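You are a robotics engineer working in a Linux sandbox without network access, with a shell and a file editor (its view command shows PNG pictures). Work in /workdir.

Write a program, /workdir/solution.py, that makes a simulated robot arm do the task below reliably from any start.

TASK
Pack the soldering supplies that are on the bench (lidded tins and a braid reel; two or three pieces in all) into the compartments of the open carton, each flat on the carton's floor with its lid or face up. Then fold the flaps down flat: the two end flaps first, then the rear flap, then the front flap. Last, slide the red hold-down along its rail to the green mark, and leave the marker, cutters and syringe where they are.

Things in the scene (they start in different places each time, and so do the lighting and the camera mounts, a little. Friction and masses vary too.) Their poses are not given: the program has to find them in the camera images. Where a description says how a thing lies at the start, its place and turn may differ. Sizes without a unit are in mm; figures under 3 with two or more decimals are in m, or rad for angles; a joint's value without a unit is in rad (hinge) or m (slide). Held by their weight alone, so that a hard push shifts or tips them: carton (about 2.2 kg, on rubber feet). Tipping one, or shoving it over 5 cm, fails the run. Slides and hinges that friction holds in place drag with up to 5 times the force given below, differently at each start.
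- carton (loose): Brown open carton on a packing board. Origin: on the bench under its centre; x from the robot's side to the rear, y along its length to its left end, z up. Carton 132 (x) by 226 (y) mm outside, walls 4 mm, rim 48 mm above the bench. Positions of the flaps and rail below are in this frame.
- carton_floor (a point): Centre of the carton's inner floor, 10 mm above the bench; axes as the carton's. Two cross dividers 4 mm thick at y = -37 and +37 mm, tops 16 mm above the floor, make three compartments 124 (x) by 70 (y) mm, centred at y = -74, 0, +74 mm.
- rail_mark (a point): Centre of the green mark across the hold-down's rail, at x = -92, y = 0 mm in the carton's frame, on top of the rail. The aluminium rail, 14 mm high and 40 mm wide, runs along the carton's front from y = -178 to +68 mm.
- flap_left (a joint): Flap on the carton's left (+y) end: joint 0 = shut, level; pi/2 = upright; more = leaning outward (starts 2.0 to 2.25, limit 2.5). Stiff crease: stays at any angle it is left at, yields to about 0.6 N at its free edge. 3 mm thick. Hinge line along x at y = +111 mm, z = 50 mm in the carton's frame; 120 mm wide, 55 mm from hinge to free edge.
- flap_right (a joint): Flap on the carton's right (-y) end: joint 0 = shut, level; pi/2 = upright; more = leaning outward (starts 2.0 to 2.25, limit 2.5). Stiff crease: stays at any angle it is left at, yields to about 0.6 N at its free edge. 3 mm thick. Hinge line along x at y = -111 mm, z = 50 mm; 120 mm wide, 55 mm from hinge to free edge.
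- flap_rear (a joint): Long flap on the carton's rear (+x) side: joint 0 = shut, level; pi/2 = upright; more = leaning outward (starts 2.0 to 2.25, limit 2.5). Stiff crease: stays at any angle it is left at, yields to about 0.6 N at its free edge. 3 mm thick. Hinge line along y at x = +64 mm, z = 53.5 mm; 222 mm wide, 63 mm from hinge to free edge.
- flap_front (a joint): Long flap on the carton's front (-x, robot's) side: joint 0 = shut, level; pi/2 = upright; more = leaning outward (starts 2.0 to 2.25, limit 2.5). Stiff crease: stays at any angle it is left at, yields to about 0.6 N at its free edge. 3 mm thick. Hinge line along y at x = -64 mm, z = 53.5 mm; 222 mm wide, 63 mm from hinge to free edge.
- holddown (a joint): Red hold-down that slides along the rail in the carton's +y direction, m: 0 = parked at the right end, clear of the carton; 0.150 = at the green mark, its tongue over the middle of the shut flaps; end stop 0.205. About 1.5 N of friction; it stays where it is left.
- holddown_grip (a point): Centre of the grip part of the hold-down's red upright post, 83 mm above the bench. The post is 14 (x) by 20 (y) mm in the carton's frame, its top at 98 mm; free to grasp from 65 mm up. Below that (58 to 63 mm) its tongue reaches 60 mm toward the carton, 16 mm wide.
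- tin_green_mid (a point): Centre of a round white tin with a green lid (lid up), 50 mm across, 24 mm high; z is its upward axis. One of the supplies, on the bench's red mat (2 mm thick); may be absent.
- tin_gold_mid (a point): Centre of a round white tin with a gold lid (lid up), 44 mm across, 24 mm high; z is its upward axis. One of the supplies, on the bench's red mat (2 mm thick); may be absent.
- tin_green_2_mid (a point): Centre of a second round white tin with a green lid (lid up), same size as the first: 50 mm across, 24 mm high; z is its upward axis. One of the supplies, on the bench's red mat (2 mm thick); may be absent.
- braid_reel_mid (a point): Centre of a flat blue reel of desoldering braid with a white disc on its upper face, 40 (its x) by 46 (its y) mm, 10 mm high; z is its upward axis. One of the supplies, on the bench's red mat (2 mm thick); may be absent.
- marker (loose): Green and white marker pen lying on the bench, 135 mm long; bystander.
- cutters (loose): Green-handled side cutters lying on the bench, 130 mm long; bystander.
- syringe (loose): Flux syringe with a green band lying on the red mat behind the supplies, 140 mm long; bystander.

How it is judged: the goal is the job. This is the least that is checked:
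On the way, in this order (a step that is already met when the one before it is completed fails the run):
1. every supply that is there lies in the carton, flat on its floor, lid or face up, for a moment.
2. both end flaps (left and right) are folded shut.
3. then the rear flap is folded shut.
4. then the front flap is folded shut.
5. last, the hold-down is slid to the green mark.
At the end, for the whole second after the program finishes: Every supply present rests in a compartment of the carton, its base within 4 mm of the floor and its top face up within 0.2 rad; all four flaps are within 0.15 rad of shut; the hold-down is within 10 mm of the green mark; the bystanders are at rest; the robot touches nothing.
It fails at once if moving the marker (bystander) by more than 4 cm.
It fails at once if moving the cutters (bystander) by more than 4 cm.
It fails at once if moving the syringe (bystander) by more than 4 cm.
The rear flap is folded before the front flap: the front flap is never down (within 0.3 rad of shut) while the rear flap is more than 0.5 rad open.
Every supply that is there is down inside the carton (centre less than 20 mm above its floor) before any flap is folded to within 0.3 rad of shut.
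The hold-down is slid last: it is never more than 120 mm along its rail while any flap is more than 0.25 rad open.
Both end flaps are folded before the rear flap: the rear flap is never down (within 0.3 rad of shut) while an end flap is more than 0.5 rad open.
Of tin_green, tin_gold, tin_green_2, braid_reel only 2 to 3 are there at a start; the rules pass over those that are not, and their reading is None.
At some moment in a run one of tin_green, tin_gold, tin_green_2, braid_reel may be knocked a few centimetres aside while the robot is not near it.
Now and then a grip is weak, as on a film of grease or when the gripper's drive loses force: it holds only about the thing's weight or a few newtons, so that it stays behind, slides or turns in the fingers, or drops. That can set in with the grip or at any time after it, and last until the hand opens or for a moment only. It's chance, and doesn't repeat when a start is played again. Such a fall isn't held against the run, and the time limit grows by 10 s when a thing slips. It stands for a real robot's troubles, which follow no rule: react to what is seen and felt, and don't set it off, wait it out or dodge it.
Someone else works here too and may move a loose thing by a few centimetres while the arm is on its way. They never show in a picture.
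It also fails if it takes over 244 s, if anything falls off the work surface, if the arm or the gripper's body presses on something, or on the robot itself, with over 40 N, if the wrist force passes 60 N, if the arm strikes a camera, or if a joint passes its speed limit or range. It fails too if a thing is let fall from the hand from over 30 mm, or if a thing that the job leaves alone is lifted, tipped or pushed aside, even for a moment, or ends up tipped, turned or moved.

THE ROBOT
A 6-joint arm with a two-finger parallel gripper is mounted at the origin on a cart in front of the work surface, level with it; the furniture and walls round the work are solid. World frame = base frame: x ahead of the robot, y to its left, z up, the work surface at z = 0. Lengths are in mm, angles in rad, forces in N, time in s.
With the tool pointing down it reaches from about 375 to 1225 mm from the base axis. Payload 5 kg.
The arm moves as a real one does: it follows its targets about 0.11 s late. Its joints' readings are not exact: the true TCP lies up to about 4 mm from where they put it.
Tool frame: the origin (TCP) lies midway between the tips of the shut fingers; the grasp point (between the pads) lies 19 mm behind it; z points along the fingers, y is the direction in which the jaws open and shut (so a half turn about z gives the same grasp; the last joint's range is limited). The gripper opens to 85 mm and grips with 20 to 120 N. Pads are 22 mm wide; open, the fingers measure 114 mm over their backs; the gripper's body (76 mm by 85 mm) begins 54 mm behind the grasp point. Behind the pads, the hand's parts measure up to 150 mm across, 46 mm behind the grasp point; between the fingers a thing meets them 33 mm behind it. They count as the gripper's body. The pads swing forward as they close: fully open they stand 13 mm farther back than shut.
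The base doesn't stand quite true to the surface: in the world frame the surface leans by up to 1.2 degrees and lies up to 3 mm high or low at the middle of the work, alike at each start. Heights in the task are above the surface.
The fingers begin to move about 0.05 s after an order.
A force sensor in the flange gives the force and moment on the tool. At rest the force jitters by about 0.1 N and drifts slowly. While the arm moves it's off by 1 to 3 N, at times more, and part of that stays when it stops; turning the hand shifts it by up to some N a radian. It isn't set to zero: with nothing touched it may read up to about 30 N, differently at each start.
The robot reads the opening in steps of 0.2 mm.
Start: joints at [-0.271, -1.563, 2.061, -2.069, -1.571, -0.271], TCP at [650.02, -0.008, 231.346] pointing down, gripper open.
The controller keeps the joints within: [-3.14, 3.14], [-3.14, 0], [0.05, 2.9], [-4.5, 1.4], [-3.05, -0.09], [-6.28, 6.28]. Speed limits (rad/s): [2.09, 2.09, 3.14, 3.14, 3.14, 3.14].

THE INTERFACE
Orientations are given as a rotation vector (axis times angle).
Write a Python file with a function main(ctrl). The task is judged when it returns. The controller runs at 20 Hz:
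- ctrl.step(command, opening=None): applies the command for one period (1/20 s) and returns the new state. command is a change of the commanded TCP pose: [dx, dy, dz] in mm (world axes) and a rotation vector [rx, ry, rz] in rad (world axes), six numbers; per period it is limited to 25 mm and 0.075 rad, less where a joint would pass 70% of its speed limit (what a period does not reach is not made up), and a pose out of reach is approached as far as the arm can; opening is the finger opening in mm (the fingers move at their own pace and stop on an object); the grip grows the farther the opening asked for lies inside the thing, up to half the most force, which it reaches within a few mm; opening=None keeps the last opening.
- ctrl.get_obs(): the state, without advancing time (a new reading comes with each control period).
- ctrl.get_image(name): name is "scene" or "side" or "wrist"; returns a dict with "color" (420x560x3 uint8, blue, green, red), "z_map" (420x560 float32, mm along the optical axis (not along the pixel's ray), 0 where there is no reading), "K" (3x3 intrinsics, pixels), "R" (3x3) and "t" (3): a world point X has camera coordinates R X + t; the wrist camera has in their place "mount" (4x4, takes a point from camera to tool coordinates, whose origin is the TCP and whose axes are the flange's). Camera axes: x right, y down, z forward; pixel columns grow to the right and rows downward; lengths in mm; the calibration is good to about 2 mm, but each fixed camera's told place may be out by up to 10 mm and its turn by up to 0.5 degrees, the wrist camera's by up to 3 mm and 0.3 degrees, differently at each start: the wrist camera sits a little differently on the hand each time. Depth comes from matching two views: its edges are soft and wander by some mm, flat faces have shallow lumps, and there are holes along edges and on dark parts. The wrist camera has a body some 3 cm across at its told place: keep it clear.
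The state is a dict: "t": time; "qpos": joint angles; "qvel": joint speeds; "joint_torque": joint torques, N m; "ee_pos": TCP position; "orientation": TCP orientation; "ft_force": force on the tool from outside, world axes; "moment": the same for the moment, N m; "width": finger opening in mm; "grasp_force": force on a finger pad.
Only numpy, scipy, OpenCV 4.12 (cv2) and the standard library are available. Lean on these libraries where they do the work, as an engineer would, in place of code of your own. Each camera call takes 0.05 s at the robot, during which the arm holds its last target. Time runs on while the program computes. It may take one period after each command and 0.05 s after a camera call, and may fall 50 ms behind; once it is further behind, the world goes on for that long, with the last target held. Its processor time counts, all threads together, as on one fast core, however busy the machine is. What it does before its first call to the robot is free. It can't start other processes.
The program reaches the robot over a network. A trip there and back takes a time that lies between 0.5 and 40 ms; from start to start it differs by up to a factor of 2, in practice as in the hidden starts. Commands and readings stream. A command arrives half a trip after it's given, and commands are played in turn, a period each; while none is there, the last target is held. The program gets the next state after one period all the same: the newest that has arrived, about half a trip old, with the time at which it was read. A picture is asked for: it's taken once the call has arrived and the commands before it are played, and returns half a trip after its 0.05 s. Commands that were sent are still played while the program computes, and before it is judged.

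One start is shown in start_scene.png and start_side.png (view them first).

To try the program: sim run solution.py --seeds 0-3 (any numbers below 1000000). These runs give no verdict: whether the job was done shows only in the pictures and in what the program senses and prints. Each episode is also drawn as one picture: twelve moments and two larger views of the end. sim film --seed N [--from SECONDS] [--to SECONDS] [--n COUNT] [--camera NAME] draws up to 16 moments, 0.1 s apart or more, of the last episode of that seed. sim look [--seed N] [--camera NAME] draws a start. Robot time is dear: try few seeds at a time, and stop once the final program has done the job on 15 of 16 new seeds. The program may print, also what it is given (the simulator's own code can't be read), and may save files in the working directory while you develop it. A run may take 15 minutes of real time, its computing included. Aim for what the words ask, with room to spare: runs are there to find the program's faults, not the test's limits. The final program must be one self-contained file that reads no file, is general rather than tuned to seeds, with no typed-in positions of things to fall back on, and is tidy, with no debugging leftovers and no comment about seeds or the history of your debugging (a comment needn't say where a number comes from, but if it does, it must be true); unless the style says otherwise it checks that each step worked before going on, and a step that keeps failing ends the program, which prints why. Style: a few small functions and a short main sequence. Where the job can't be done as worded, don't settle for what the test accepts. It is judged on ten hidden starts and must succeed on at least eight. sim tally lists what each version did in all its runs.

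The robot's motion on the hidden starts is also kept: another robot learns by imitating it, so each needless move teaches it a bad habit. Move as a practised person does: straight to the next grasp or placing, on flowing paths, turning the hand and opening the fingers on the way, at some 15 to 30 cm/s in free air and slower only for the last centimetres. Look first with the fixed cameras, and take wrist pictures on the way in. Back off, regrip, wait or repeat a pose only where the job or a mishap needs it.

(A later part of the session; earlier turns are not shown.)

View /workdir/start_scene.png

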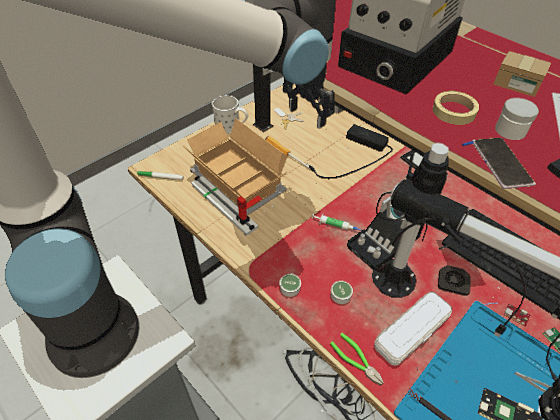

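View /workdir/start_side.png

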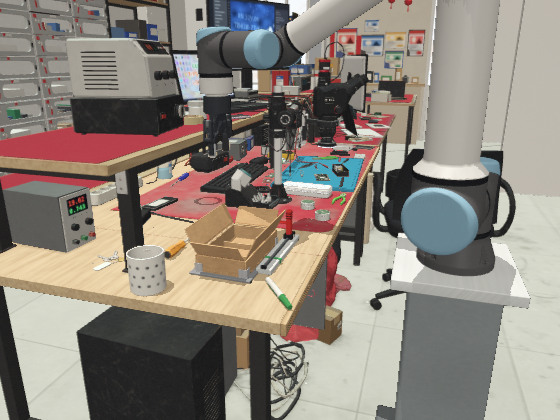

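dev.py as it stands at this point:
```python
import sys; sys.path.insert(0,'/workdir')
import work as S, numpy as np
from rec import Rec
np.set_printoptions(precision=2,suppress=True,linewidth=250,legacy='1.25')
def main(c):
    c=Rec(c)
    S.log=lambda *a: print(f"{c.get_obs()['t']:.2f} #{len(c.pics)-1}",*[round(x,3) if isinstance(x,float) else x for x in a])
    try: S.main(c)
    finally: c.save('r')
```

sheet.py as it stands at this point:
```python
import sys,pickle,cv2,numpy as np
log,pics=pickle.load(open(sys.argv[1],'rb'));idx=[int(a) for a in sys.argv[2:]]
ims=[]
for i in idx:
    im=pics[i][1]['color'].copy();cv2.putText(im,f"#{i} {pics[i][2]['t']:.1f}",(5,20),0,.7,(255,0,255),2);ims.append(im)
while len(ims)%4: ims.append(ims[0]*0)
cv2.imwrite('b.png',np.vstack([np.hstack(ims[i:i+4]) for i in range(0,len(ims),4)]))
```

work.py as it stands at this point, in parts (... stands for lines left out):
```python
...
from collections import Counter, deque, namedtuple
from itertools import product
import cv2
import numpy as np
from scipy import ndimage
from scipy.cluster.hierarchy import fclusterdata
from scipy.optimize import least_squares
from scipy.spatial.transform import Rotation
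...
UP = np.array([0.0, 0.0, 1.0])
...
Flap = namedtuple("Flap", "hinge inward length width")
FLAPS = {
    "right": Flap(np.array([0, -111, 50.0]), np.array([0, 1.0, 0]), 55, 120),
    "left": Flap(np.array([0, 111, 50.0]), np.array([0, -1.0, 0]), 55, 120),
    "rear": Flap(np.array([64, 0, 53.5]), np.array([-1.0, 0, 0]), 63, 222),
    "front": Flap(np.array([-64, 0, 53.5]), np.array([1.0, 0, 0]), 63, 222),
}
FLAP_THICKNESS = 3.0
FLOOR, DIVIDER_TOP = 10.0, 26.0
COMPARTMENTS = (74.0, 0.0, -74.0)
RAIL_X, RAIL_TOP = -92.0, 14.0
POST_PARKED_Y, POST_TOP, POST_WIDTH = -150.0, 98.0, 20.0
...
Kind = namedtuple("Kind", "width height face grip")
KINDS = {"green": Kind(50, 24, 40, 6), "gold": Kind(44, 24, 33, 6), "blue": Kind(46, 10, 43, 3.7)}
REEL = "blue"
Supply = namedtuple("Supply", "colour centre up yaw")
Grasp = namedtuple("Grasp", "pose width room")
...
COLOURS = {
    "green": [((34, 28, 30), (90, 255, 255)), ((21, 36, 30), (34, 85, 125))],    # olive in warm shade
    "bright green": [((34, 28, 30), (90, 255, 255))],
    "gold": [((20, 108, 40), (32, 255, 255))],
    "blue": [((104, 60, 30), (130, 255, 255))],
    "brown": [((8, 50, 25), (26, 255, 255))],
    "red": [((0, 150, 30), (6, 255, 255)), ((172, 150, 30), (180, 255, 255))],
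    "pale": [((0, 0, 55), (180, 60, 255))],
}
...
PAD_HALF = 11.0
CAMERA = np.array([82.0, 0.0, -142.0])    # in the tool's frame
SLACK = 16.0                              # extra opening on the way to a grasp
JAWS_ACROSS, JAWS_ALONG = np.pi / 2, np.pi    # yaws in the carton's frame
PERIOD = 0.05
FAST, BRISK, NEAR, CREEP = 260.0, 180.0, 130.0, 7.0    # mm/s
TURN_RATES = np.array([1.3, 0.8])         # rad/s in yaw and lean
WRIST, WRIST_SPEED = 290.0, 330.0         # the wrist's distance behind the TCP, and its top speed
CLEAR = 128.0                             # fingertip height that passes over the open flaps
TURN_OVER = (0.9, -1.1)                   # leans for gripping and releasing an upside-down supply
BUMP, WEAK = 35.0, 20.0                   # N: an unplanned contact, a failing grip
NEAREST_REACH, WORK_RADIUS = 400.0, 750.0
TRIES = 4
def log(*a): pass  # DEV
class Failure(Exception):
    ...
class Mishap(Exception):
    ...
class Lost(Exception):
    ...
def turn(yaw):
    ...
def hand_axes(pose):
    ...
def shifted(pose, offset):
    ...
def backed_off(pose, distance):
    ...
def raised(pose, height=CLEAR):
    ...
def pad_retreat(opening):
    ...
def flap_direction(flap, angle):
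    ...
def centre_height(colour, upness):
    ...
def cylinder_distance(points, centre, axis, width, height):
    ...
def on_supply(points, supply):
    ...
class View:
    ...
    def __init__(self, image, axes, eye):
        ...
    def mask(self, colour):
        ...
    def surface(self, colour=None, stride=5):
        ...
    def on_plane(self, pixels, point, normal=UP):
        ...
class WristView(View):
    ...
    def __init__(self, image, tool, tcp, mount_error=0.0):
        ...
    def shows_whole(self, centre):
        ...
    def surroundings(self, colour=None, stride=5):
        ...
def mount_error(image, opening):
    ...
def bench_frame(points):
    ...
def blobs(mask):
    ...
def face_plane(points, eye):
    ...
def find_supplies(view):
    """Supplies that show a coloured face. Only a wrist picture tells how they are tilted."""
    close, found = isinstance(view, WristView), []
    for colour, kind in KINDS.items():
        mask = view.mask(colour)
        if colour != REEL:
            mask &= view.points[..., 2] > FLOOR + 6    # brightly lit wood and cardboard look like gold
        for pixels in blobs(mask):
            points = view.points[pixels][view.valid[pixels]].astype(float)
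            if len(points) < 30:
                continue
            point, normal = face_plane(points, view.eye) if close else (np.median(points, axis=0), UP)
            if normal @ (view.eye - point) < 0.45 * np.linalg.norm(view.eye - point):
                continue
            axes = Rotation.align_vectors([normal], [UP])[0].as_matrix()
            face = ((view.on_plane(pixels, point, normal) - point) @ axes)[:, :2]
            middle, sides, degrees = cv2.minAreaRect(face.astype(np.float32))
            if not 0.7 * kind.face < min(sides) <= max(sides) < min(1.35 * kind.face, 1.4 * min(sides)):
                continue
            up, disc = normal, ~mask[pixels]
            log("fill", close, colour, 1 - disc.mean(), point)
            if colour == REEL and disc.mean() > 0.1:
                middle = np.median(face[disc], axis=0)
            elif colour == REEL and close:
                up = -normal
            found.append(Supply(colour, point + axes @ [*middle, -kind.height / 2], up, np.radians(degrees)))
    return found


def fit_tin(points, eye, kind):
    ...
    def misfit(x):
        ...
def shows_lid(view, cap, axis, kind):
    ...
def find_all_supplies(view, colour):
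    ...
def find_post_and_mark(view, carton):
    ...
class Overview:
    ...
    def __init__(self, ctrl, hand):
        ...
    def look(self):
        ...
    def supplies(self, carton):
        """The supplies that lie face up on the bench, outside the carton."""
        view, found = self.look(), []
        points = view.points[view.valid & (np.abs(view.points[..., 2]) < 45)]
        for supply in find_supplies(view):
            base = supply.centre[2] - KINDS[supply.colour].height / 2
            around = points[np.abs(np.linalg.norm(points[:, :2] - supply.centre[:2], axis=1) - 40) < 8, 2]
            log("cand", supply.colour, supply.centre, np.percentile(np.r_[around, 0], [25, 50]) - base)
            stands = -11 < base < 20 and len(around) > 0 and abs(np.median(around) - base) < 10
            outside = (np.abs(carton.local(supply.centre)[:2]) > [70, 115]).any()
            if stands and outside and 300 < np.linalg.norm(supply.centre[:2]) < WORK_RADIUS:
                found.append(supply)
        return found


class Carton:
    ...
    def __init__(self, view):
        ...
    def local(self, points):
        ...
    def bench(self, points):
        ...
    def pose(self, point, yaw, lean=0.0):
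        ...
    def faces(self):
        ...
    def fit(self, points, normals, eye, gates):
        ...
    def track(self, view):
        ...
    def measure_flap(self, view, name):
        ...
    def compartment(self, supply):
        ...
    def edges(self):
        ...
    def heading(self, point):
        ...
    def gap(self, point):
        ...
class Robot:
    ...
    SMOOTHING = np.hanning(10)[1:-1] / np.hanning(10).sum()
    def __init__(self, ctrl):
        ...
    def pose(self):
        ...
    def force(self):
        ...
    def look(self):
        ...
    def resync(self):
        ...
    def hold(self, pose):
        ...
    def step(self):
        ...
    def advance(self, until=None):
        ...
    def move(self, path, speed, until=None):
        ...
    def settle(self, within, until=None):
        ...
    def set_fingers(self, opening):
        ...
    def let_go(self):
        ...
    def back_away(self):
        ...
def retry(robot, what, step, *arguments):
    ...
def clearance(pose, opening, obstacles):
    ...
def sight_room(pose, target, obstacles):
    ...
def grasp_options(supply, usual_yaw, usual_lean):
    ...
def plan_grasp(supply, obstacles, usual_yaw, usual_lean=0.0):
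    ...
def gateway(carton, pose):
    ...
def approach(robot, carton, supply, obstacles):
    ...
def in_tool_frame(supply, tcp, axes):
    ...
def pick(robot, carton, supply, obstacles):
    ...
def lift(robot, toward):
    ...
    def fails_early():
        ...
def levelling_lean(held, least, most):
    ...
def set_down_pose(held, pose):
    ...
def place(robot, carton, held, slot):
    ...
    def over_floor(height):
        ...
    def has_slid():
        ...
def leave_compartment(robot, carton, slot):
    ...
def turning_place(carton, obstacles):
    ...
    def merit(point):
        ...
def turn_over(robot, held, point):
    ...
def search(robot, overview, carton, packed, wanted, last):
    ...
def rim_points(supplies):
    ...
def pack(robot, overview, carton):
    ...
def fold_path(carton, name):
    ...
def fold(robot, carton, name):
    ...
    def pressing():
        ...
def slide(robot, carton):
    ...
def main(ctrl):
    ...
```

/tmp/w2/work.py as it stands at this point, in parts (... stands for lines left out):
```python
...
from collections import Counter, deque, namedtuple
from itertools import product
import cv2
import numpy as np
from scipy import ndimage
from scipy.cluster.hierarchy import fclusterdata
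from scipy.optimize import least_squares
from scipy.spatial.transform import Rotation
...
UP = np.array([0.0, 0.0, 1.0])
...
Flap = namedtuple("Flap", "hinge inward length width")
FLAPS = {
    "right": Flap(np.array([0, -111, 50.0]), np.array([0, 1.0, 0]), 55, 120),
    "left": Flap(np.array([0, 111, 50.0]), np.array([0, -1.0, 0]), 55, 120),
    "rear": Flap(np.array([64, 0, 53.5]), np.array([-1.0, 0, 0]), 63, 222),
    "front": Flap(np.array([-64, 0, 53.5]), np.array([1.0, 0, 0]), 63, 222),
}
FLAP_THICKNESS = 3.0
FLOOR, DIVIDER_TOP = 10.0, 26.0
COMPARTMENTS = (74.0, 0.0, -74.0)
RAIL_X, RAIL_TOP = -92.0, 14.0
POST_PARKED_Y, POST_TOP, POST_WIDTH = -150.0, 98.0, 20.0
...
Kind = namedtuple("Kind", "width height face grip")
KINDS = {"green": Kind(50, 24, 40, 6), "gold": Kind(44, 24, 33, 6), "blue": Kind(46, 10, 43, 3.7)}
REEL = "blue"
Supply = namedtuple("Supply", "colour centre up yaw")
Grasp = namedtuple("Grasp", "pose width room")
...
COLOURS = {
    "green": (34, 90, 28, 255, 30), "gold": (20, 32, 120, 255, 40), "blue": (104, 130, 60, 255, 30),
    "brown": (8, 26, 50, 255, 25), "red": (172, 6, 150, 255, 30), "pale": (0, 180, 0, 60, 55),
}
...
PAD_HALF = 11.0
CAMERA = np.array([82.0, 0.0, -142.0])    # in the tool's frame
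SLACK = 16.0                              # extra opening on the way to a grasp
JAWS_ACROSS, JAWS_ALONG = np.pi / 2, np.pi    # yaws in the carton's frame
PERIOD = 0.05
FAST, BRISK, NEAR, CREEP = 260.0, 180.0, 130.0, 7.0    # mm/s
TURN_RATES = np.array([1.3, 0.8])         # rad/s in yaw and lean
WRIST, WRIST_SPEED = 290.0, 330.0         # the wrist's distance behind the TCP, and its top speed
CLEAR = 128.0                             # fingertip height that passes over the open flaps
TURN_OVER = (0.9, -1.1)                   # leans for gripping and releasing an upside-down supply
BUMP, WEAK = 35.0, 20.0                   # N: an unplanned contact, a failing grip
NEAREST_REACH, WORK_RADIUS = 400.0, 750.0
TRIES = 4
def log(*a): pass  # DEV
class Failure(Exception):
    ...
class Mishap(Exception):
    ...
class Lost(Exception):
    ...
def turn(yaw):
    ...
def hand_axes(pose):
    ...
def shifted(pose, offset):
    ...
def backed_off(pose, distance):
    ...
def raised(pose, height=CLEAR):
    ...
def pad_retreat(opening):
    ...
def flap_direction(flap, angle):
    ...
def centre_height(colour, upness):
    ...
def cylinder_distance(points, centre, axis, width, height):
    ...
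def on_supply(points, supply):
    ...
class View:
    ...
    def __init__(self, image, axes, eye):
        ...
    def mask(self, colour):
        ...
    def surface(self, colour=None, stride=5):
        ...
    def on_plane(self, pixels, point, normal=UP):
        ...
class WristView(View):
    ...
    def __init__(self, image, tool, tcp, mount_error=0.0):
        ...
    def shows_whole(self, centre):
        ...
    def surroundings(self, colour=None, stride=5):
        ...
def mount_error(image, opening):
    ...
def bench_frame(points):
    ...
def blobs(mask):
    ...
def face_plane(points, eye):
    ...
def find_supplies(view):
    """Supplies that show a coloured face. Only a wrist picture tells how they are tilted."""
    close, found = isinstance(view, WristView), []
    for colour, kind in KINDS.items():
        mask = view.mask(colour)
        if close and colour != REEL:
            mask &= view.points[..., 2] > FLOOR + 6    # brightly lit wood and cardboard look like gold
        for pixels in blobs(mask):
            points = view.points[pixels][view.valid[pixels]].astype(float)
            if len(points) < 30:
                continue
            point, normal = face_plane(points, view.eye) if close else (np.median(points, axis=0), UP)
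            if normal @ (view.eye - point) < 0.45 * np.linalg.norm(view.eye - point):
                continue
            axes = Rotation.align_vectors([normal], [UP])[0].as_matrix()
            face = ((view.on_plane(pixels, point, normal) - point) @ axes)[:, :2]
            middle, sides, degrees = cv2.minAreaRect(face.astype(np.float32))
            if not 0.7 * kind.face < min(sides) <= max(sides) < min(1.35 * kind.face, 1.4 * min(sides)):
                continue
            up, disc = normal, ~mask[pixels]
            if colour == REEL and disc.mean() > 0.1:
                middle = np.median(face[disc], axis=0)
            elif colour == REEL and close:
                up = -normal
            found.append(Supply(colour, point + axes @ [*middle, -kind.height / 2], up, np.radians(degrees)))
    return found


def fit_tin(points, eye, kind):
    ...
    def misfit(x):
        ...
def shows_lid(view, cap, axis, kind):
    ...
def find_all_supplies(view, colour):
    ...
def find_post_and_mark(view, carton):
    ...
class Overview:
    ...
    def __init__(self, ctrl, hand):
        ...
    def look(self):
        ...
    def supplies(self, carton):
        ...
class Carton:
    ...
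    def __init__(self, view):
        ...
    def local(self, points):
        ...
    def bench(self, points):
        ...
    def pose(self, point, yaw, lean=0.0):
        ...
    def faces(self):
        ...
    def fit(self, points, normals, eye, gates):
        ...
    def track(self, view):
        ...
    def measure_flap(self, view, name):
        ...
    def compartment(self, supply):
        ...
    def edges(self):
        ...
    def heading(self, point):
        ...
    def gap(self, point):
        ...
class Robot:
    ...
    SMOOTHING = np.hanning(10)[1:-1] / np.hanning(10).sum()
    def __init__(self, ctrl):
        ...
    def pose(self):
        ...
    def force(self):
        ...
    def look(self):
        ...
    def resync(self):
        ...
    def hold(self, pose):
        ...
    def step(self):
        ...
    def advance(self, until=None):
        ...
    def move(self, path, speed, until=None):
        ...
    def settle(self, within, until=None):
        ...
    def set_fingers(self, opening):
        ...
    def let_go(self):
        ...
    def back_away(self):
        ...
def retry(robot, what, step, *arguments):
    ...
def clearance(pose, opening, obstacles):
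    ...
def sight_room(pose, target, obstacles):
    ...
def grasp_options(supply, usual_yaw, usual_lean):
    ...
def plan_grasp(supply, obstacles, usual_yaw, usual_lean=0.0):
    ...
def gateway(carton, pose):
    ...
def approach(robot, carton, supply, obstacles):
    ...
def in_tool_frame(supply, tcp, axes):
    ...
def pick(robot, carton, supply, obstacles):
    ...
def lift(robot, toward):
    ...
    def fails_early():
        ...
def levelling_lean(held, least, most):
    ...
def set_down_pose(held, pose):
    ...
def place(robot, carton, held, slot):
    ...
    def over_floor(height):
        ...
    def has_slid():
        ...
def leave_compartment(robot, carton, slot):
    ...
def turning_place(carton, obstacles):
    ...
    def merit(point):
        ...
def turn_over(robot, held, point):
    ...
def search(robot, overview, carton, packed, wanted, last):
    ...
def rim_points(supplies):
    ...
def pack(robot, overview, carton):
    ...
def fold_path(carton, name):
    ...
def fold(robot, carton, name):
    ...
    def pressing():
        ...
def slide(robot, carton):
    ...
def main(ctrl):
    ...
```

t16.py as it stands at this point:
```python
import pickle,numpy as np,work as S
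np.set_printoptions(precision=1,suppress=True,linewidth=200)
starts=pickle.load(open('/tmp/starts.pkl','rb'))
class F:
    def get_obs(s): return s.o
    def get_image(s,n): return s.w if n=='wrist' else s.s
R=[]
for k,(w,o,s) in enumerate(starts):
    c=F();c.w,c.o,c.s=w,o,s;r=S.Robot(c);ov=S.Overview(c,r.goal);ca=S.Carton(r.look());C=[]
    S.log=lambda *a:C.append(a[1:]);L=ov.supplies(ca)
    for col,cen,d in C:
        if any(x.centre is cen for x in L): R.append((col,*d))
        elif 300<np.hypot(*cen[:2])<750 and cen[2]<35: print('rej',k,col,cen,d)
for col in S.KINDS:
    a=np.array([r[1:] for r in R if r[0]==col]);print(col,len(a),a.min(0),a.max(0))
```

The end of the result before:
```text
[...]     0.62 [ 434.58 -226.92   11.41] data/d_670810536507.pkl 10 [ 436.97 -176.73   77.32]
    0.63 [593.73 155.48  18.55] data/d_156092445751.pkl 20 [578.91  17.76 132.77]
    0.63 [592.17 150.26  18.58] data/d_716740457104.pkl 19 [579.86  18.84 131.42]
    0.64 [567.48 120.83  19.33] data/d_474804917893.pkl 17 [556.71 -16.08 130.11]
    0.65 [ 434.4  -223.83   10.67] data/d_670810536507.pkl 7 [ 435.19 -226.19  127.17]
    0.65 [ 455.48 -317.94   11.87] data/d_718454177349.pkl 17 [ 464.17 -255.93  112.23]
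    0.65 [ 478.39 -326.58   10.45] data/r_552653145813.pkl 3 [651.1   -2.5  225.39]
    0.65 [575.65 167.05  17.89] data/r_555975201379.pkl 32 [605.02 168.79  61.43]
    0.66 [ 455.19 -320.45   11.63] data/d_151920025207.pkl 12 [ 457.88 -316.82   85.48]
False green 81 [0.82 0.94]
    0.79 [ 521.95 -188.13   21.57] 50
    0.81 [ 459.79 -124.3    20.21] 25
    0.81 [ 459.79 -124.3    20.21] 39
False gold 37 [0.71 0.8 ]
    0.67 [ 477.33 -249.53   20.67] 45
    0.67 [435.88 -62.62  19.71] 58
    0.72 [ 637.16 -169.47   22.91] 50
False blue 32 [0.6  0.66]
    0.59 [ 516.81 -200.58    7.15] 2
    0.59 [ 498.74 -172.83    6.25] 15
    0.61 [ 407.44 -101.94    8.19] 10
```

```bash
cd /workdir && python - <<'E'
s=open('work.py').read()
def rep(a,b):
    global s
    assert s.count(a)==1,a
    s=s.replace(a,b)
rep('''            log("fill", close, colour, 1 - disc.mean(), point)
''','')
rep("            if len(points) < 30:\n                continue\n            point, normal","            if len(points) < 30 or mask[pixels].mean() < 0.47:\n                continue\n            point, normal")
rep('''            log("cand", supply.colour, supply.centre, np.percentile(np.r_[around, 0], [25, 50]) - base)
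''','')
open('work.py','w').write(s)
import pickle,glob,numpy as np
starts=pickle.load(open('/tmp/starts.pkl','rb'))
for f in glob.glob('data/*.pkl')+glob.glob('*.pkl'):
    try: d=pickle.load(open(f,'rb'))
    except Exception: continue
    def walk(x,n=0):
        if isinstance(x,dict):
            if 'color' in x: yield x['color']
            else:
                for y in x.values(): yield from walk(y,n+1)
        elif isinstance(x,(list,tuple)) and n<4:
            for y in x[:6]: yield from walk(y,n+1)
    for c in walk(d):
        for k in (30,53,4):
            if c.shape==starts[k][2]['color'].shape and (c==starts[k][2]['color']).all(): print(k,f)
E
ls -la --time-style=full-iso data | head -70 | awk '{print $7,$9}' | sort | head -70; ls pics | head -80; ls
```

```text
53 data/r_550804933721.pkl
30 data/d_534837981912.pkl
4 data/s_1799224901015719105.pkl
 
08:41:33.139990602 s_1799224893137843600.pkl
08:41:33.143385954 s_1799224893139848632.pkl
08:41:33.183385955 s_1799224893170949794.pkl
08:41:33.223385957 s_1799224893208646291.pkl
08:41:41.019386286 s_1799224901015719105.pkl
08:41:41.236634593 s_1799224901236403823.pkl
09:02:32.899439088 s_1799226152893032527.pkl
09:02:33.071439095 s_1799226153068563813.pkl
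09:02:33.235439102 s_1799226153230918059.pkl
09:02:33.731439123 s_1799226153727056454.pkl
09:02:42.175439479 s_1799226162170808703.pkl
09:02:42.623439498 s_1799226162614841051.pkl
09:02:42.815439506 s_1799226162807228058.pkl
09:02:43.991439556 s_1799226163991311405.pkl
09:02:50.691439839 s_1799226170685757673.pkl
09:02:50.867439846 s_1799226170860421998.pkl
09:02:51.295439864 s_1799226171289515105.pkl
09:02:53.289474666 s_1799226173289209695.pkl
09:20:17.503483991 r_217397677949.pkl
09:21:03.351485925 r_263267343058.pkl
09:25:00.339495921 r_500237308982.pkl
09:25:50.971498056 r_550804933721.pkl
09:25:52.751498132 r_552653145813.pkl
09:25:56.047498271 r_555975201379.pkl
09:26:30.207499711 r_590162515011.pkl
09:27:45.847502902 r_665787407153.pkl
09:31:23.875512098 q_883850138143.pkl
09:33:29.695517405 r_9595225343.pkl
09:33:45.327518064 r_25191914199.pkl
09:33:58.819518633 r_38667392147.pkl
09:34:00.783518716 r_40690645664.pkl
09:35:13.495521783 r_113375448242.pkl
09:35:18.795522006 r_118751050287.pkl
09:35:21.327522113 r_121285281800.pkl
09:35:45.259523123 r_145197166333.pkl
09:51:17.659562450 d_77623324836.pkl
09:51:30.567562994 d_90497153394.pkl
09:51:46.703563675 d_106615404222.pkl
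09:52:01.051564280 d_120970413300.pkl
09:52:01.983564319 d_121964991561.pkl
09:52:27.935565414 d_147927006681.pkl
09:52:31.947565583 d_151920025207.pkl
09:52:36.127565759 d_156092445751.pkl
11:23:59.907797056 d_639852053509.pkl
11:24:08.459797417 d_648365053618.pkl
11:24:20.555797927 d_660500523068.pkl
11:24:43.179798881 d_683128002502.pkl
11:25:16.843800301 d_716740457104.pkl
11:25:18.491800370 d_718454177349.pkl
11:25:21.855800512 d_721787854544.pkl
11:29:02.803809832 d_942738503400.pkl
11:36:38.627829057 d_398542649466.pkl
11:36:41.547829181 d_401492403136.pkl
11:36:53.239829674 d_413109040275.pkl
11:37:37.915831558 d_457738109936.pkl
11:37:54.863832273 d_474804917893.pkl
11:38:17.119833212 d_497077280664.pkl
11:38:43.635834330 d_523587559125.pkl
11:38:54.903834805 d_534837981912.pkl
11:41:10.903840542 d_670810536507.pkl
11:41:56.623842470 d_716574616660.pkl
11:43:02.803845261 .
11:43:02.895845265 d_782810372816.pkl
11:50:11.206634708 ..
film_24_0.png
film_24_1.png
film_24_2.png
film_28_2.png
film_28_3.png
film_28_4.png
film_28_5.png
film_30_2.png
film_30_3.png
film_36_21.png
film_36_22.png
film_36_23.png
film_36_24.png
film_36_25.png
film_36_26.png
film_37_23.png
film_45_27.png
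film_45_28.png
film_45_29.png
film_45_30.png
film_45_31.png
film_45_32.png
film_45_33.png
film_45_34.png
film_53_40.png
film_53_41.png
film_53_42.png
film_53_43.png
film_53_44.png
film_53_45.png
film_53_46.png
film_53_47.png
film_61_40.png
film_61_41.png
film_61_42.png
film_61_43.png
film_61_44.png
film_61_45.png
film_61_46.png
film_61_47.png
film_69_42.png
film_69_43.png
film_69_47.png
film_69_48.png
film_69_49.png
film_69_50.png
film_69_51.png
film_69_52.png
film_72_46.png
film_72_47.png
film_72_49.png
film_9_6.png
film_9_7.png
film_9_8.png
part_0_43.png
a.png
b.png
c.png
c1.png
c2.png
data
dev.py
dev2.py
dev3.py
dev4.py
fk.py
o.txt
per.py
pics
plot.py
probe.py
probe2.py
rec.py
sheet.py
show.sh
solution.py
start_scene.png
start_side.png
t1.py
t10.py
t11.py
t12.py
t13.py
t14.py
t15.py
t16.py
t17.py
t18.py
t2.py
t3.py
t4.py
t5.py
t6.py
t7.py
t8.py
t9.py
touch.py
v.py
v2.py
v3.py
work.py
```

```bash
cd /workdir && sim run dev.py --seeds 51-52 > o.txt; cut -c1-220 o.txt | sed "s/Supply(colour=//g; s/array//g; s/  */ /g"
```

```text
seed 51: ran (34.02 s)
 peaks (forces smoothed over 0.04 s; joint_speed as a share of its limit): {'wrist_N': 21.53, 'joint_speed': 0.5}
 printed:
 2.52 #5 pick 'blue', centre=([ 387.62, -198.79, 6.73]), up=([0.01, 0.02, 1. ]), yaw=0.5438605379352989) Grasp(pose=([ 387.62, -198.79, 2.64, 2.11, 0. ]), width=46.1428499605
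 2.93 #6 pick 'blue', centre=([ 387.88, -198.69, 6.42]), up=([-0. , 0.01, 1. ]), yaw=0.5342730914319863) Grasp(pose=([ 387.88, -198.69, 2.51, 2.11, 0. ]), width=46.0286782
 3.98 #6 grip 37.962 59.032 [-1.01 1.09 10.15]
 5.86 #7 place [567.32 123.34 0.16] 0.055 [2.05 2.08 2.09 2.21] (2374, 2045, 2045) [-0.25 -0.4 -3.04] [ 0. -0. -1.] 0.238 [534.56 63.37 129.1 ]
 6.33 #8 place [567.42 124.08 0.13] 0.054 [2.05 2.08 2.09 2.21] (2463, 2122, 2122) [-0.47 -0.37 -3.03] [ 0.01 -0.01 -1. ] 0.956 [567.38 122.16 108.13]
 7.17 #8 down [-0.26 -0.11 0.17]
 7.92 #10 left [(([-0.47, 0.29, 13.86]), ([0. , 0.01, 1. ]))] [567.64 124.24 0.17]
 9.64 #11 pick 'green', centre=([ 507.25, -267.47, 13.62]), up=([-0.01, -0.03, 1. ]), yaw=0.0597350694351272) Grasp(pose=([ 507.27, -267.92, 5.6 , 1.62, 0.15]), width=50.15173
 10.06 #12 pick 'green', centre=([ 507.9 , -266.1 , 14.17]), up=([ 0.01, -0.01, 1. ]), yaw=0.04711232669128891) Grasp(pose=([ 507.92, -266.56, 6.44, 1.62, 0.15]), width=50.200
 11.11 #12 grip 47.508 60.284 [-0.64 0.74 8.37]
 12.78 #13 place [567.75 125.53 0.31] 0.052 [2.05 2.08 2.09 2.21] (1891, 1608, 1608) [-0.96 -0.33 -6.92] [-0.15 0. -0.99] 1.699 [555.86 -16.4 130.91]
 13.25 #14 place [567.34 123.97 0.17] 0.052 [2.05 2.08 2.09 2.21] (2632, 2142, 2142) [-0.96 -0.34 -6.89] [-0.16 0.01 -0.99] 1.59 [571.65 48.71 111.23]
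 14.10 #14 down [-0.1 -0.06 0.24]
 14.84 #16 left [(([ -0.52, -74.23, 22.11]), ([ 0., -0., 1.])), (([-0.07, 0.51, 13.9 ]), ([-0., 0., 1.]))] [567.51 124.06 0.29]
 15.47 #17 fold right [567.35 122.44 0.57] 0.051 [2.05 2.08 2.09 2.21] (2097, 1752, 1752)
 17.57 #17 pressed -0.586 [-1.9 1.03 7.1 ]
 17.93 #18 angle right -0.004 [567.53 123.38 0.22] 0.053 (4040, 2915, 2503)
 18.95 #19 fold left [567.78 124.45 0.35] 0.056 [-0. 2.09 2.09 2.21] (752, 654, 654)
 21.00 #19 pressed -0.292 [-4.01 -0.54 9.8 ]
 21.38 #20 angle left -0.003 [567.68 124.4 0.44] 0.053 (1409, 1106, 1106)
 22.89 #21 fold rear [567.27 124.39 0.41] 0.049 [ 0.01 -0.01 2.09 2.21] (1895, 1505, 1326)
 24.99 #21 pressed -0.38 [-2.95 -0.01 7.6 ]
 25.32 #22 angle rear -0.005 [567.91 121.89 0.47] 0.057 (3009, 2536, 2534)
 26.03 #23 fold front [567.1 121.87 0.05] 0.056 [ 0.02 -0.02 -0.01 2.21] (626, 458, 220)
 28.18 #23 pressed 0.039 [-5.08 -0.7 10.27]
 28.51 #24 angle front -0.022 [568.02 121.07 1.11] 0.051 (1340, 1143, 1142)
 29.27 #25 rail [ -93.51 -142.55 97.59] [-98.21 1.5 14. ]
 31.75 #26 rail [-93.8 3.3 96.82] [-111.65 2.11 14. ] 8.604
 done
 saved data/r_299298424426.pkl
seed 52: ran (41.55 s)
 peaks (forces smoothed over 0.04 s; joint_speed as a share of its limit): {'wrist_N': 19.81, 'joint_speed': 0.5}; upsets: ['tin_green knocked at 18.1 s']
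 printed:
 1.88 #5 pick 'green', centre=([ 414.18, -144.51, 14.52]), up=([-0.01, -0.01, 1. ]), yaw=1.4748245232239292) Grasp(pose=([ 414.18, -144.51, 5.44, 1.54, 0. ]), width=50.280118
 2.30 #6 pick 'green', centre=([ 414.18, -143.78, 14.43]), up=([0.01, 0. , 1. ]), yaw=1.5322681089886112) Grasp(pose=([ 414.18, -143.78, 5.37, 1.54, 0. ]), width=50.143848701
 3.35 #6 grip 47.73 59.498 [-1.32 1.47 12.92]
 5.37 #7 place [573.63 151.4 0.87] -0.034 [2.27 2.1 2.2 2.07] (1981, 1726, 1726) [-0.24 -0.36 -8.55] [-0. -0. -1.] 1.519 [548.06 160.15 130.78]
 5.83 #8 place [573.49 151.59 1.11] -0.033 [2.27 2.1 2.2 2.07] (932, 839, 839) [-0.26 -0.18 -8.5 ] [-0. 0. -1.] 0.451 [575.21 224.33 110.24]
 6.68 #8 down [-0.3 0.39 -0.16]
 7.42 #10 left [(([-0.48, 74.39, 22.38]), ([-0., -0., 1.]))] [573.88 151.56 1.46]
 9.43 #11 pick 'green', centre=([ 409.62, -226.18, 14.37]), up=([-0., -0., 1.]), yaw=1.5225169446572862) Grasp(pose=([ 409.62, -226.18, 5.32, 1.54, 0. ]), width=50.05923624025
 9.85 #12 pick 'green', centre=([ 409.65, -225.69, 14.32]), up=([0., 0., 1.]), yaw=1.5398814207548752) Grasp(pose=([ 409.65, -225.69, 5.27, 1.54, 0. ]), width=50.08928704945254
 10.90 #12 grip 47.73 59.66 [-1.23 1.39 11.92]
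 12.92 #13 place [573.57 150.94 0.62] -0.035 [2.27 2.11 2.21 2.07] (2166, 1825, 1825) [ 0.31 -0.36 -8.54] [ 0. 0. -1.] 0.944 [546.07 87.13 131.43]
 13.38 #14 place [573.24 150.9 0.76] -0.035 [2.27 2.13 2.21 2.07] (2312, 1975, 1975) [ 0.3 -0.35 -8.51] [-0. 0. -1.] 0.351 [573.55 149.73 110.79]
 14.23 #14 down [-0.13 -0.29 -0.13]
 14.97 #16 left [(([-0.21, -1.32, 22.41]), ([-0., -0., 1.])), (([-0.27, 73.9 , 22.3 ]), ([-0., -0., 1.]))] [573.51 152. 1.24]
 17.18 #17 pick 'blue', centre=([ 481.12, -370.5 , 5.97]), up=([-0. , 0.03, 1. ]), yaw=0.34287343494270006) Grasp(pose=([ 481.36, -371.16, 5.02, 1.91, 0.3 ]), width=46.0611
 17.60 #18 pick 'blue', centre=([ 481.02, -369.84, 5.89]), up=([-0.01, 0.02, 1. ]), yaw=0.3484571516422147) Grasp(pose=([ 481.26, -370.5 , 5. , 1.92, 0.3 ]), width=46.00319
 18.65 #18 grip 43.512 59.603 [-1.02 1.33 8.3 ]
 20.82 #19 place [573.58 150.83 0.66] -0.033 [2.23 2.13 2.21 2.07] (2032, 1672, 1672) [ 0.38 -0.02 -0.4 ] [-0.29 -0. -0.96] 0.974 [554.8 9.39 132.19]
 21.28 #20 place [573.39 150.67 0.76] -0.034 [2.23 2.13 2.21 2.07] (2737, 2162, 2162) [ 0.46 -0.55 -0.47] [-0.28 0. -0.96] 0.394 [571.04 75.44 112. ]
 22.13 #20 down [ 0.13 0.41 -0.29]
 22.82 #22 left [(([-0.21, -0.13, 22.36]), ([-0.01, 0. , 1. ])), (([ 0.1 , -74.35, 14.13]), ([0. , 0.02, 1. ]))] [573.5 151.27 1.18]
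 23.53 #23 fold right [573.35 150.81 0.62] -0.035 [2.23 2.13 2.21 2.07] (2078, 1718, 1718)
 25.53 #23 pressed 0.607 [-3.37 -0.03 7.7 ]
 25.90 #24 angle right 0.011 [573.38 150.75 0.95] -0.034 (4028, 2880, 2309)
 26.92 #25 fold left [573.2 151.47 0.99] -0.038 [0.01 2.1 2.2 2.07] (663, 562, 562)
 28.82 #25 pressed 0.612 [-4.09 -0.58 9.25]
 29.18 #26 angle left 0.0 [573.81 151.64 1.7 ] -0.031 (1431, 1127, 1127)
 30.70 #27 fold rear [573.19 151.65 0.95] -0.035 [0. 0. 2.2 2.07] (1901, 1530, 1274)
 32.80 #27 pressed 0.421 [-5.31 -0.32 10.95]
 33.12 #28 angle rear 0.008 [572.84 149.99 1.4 ] -0.034 (3109, 2671, 2539)
 33.78 #29 fold front [572.83 149.98 0.78] -0.033 [0.01 0. 0.01 2.07] (460, 318, 91)
 35.68 #29 pressed 0.74 [-2.63 -0.16 5.88]
 36.00 #30 angle front -0.01 [573.64 149.85 1.82] -0.034 (1340, 1157, 1156)
 36.77 #31 rail [ -93.61 -138.56 97.09] [-97.61 0.86 14. ]
 39.28 #32 rail [-93.64 1.4 97.36] [-111.28 0.96 14. ] 9.038
 done
 saved data/r_316997317766.pkl
seed 51 drawn, picture: /workdir/pics/film_74_51.png
seed 52 drawn, picture: /workdir/pics/film_74_52.png
2 run
```

View /workdir/pics/film_74_52.png

```bash
cd /workdir && python sheet.py data/r_316997317766.pkl 15 16 19 20 21 22 23 24 25
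```

View /workdir/b.png

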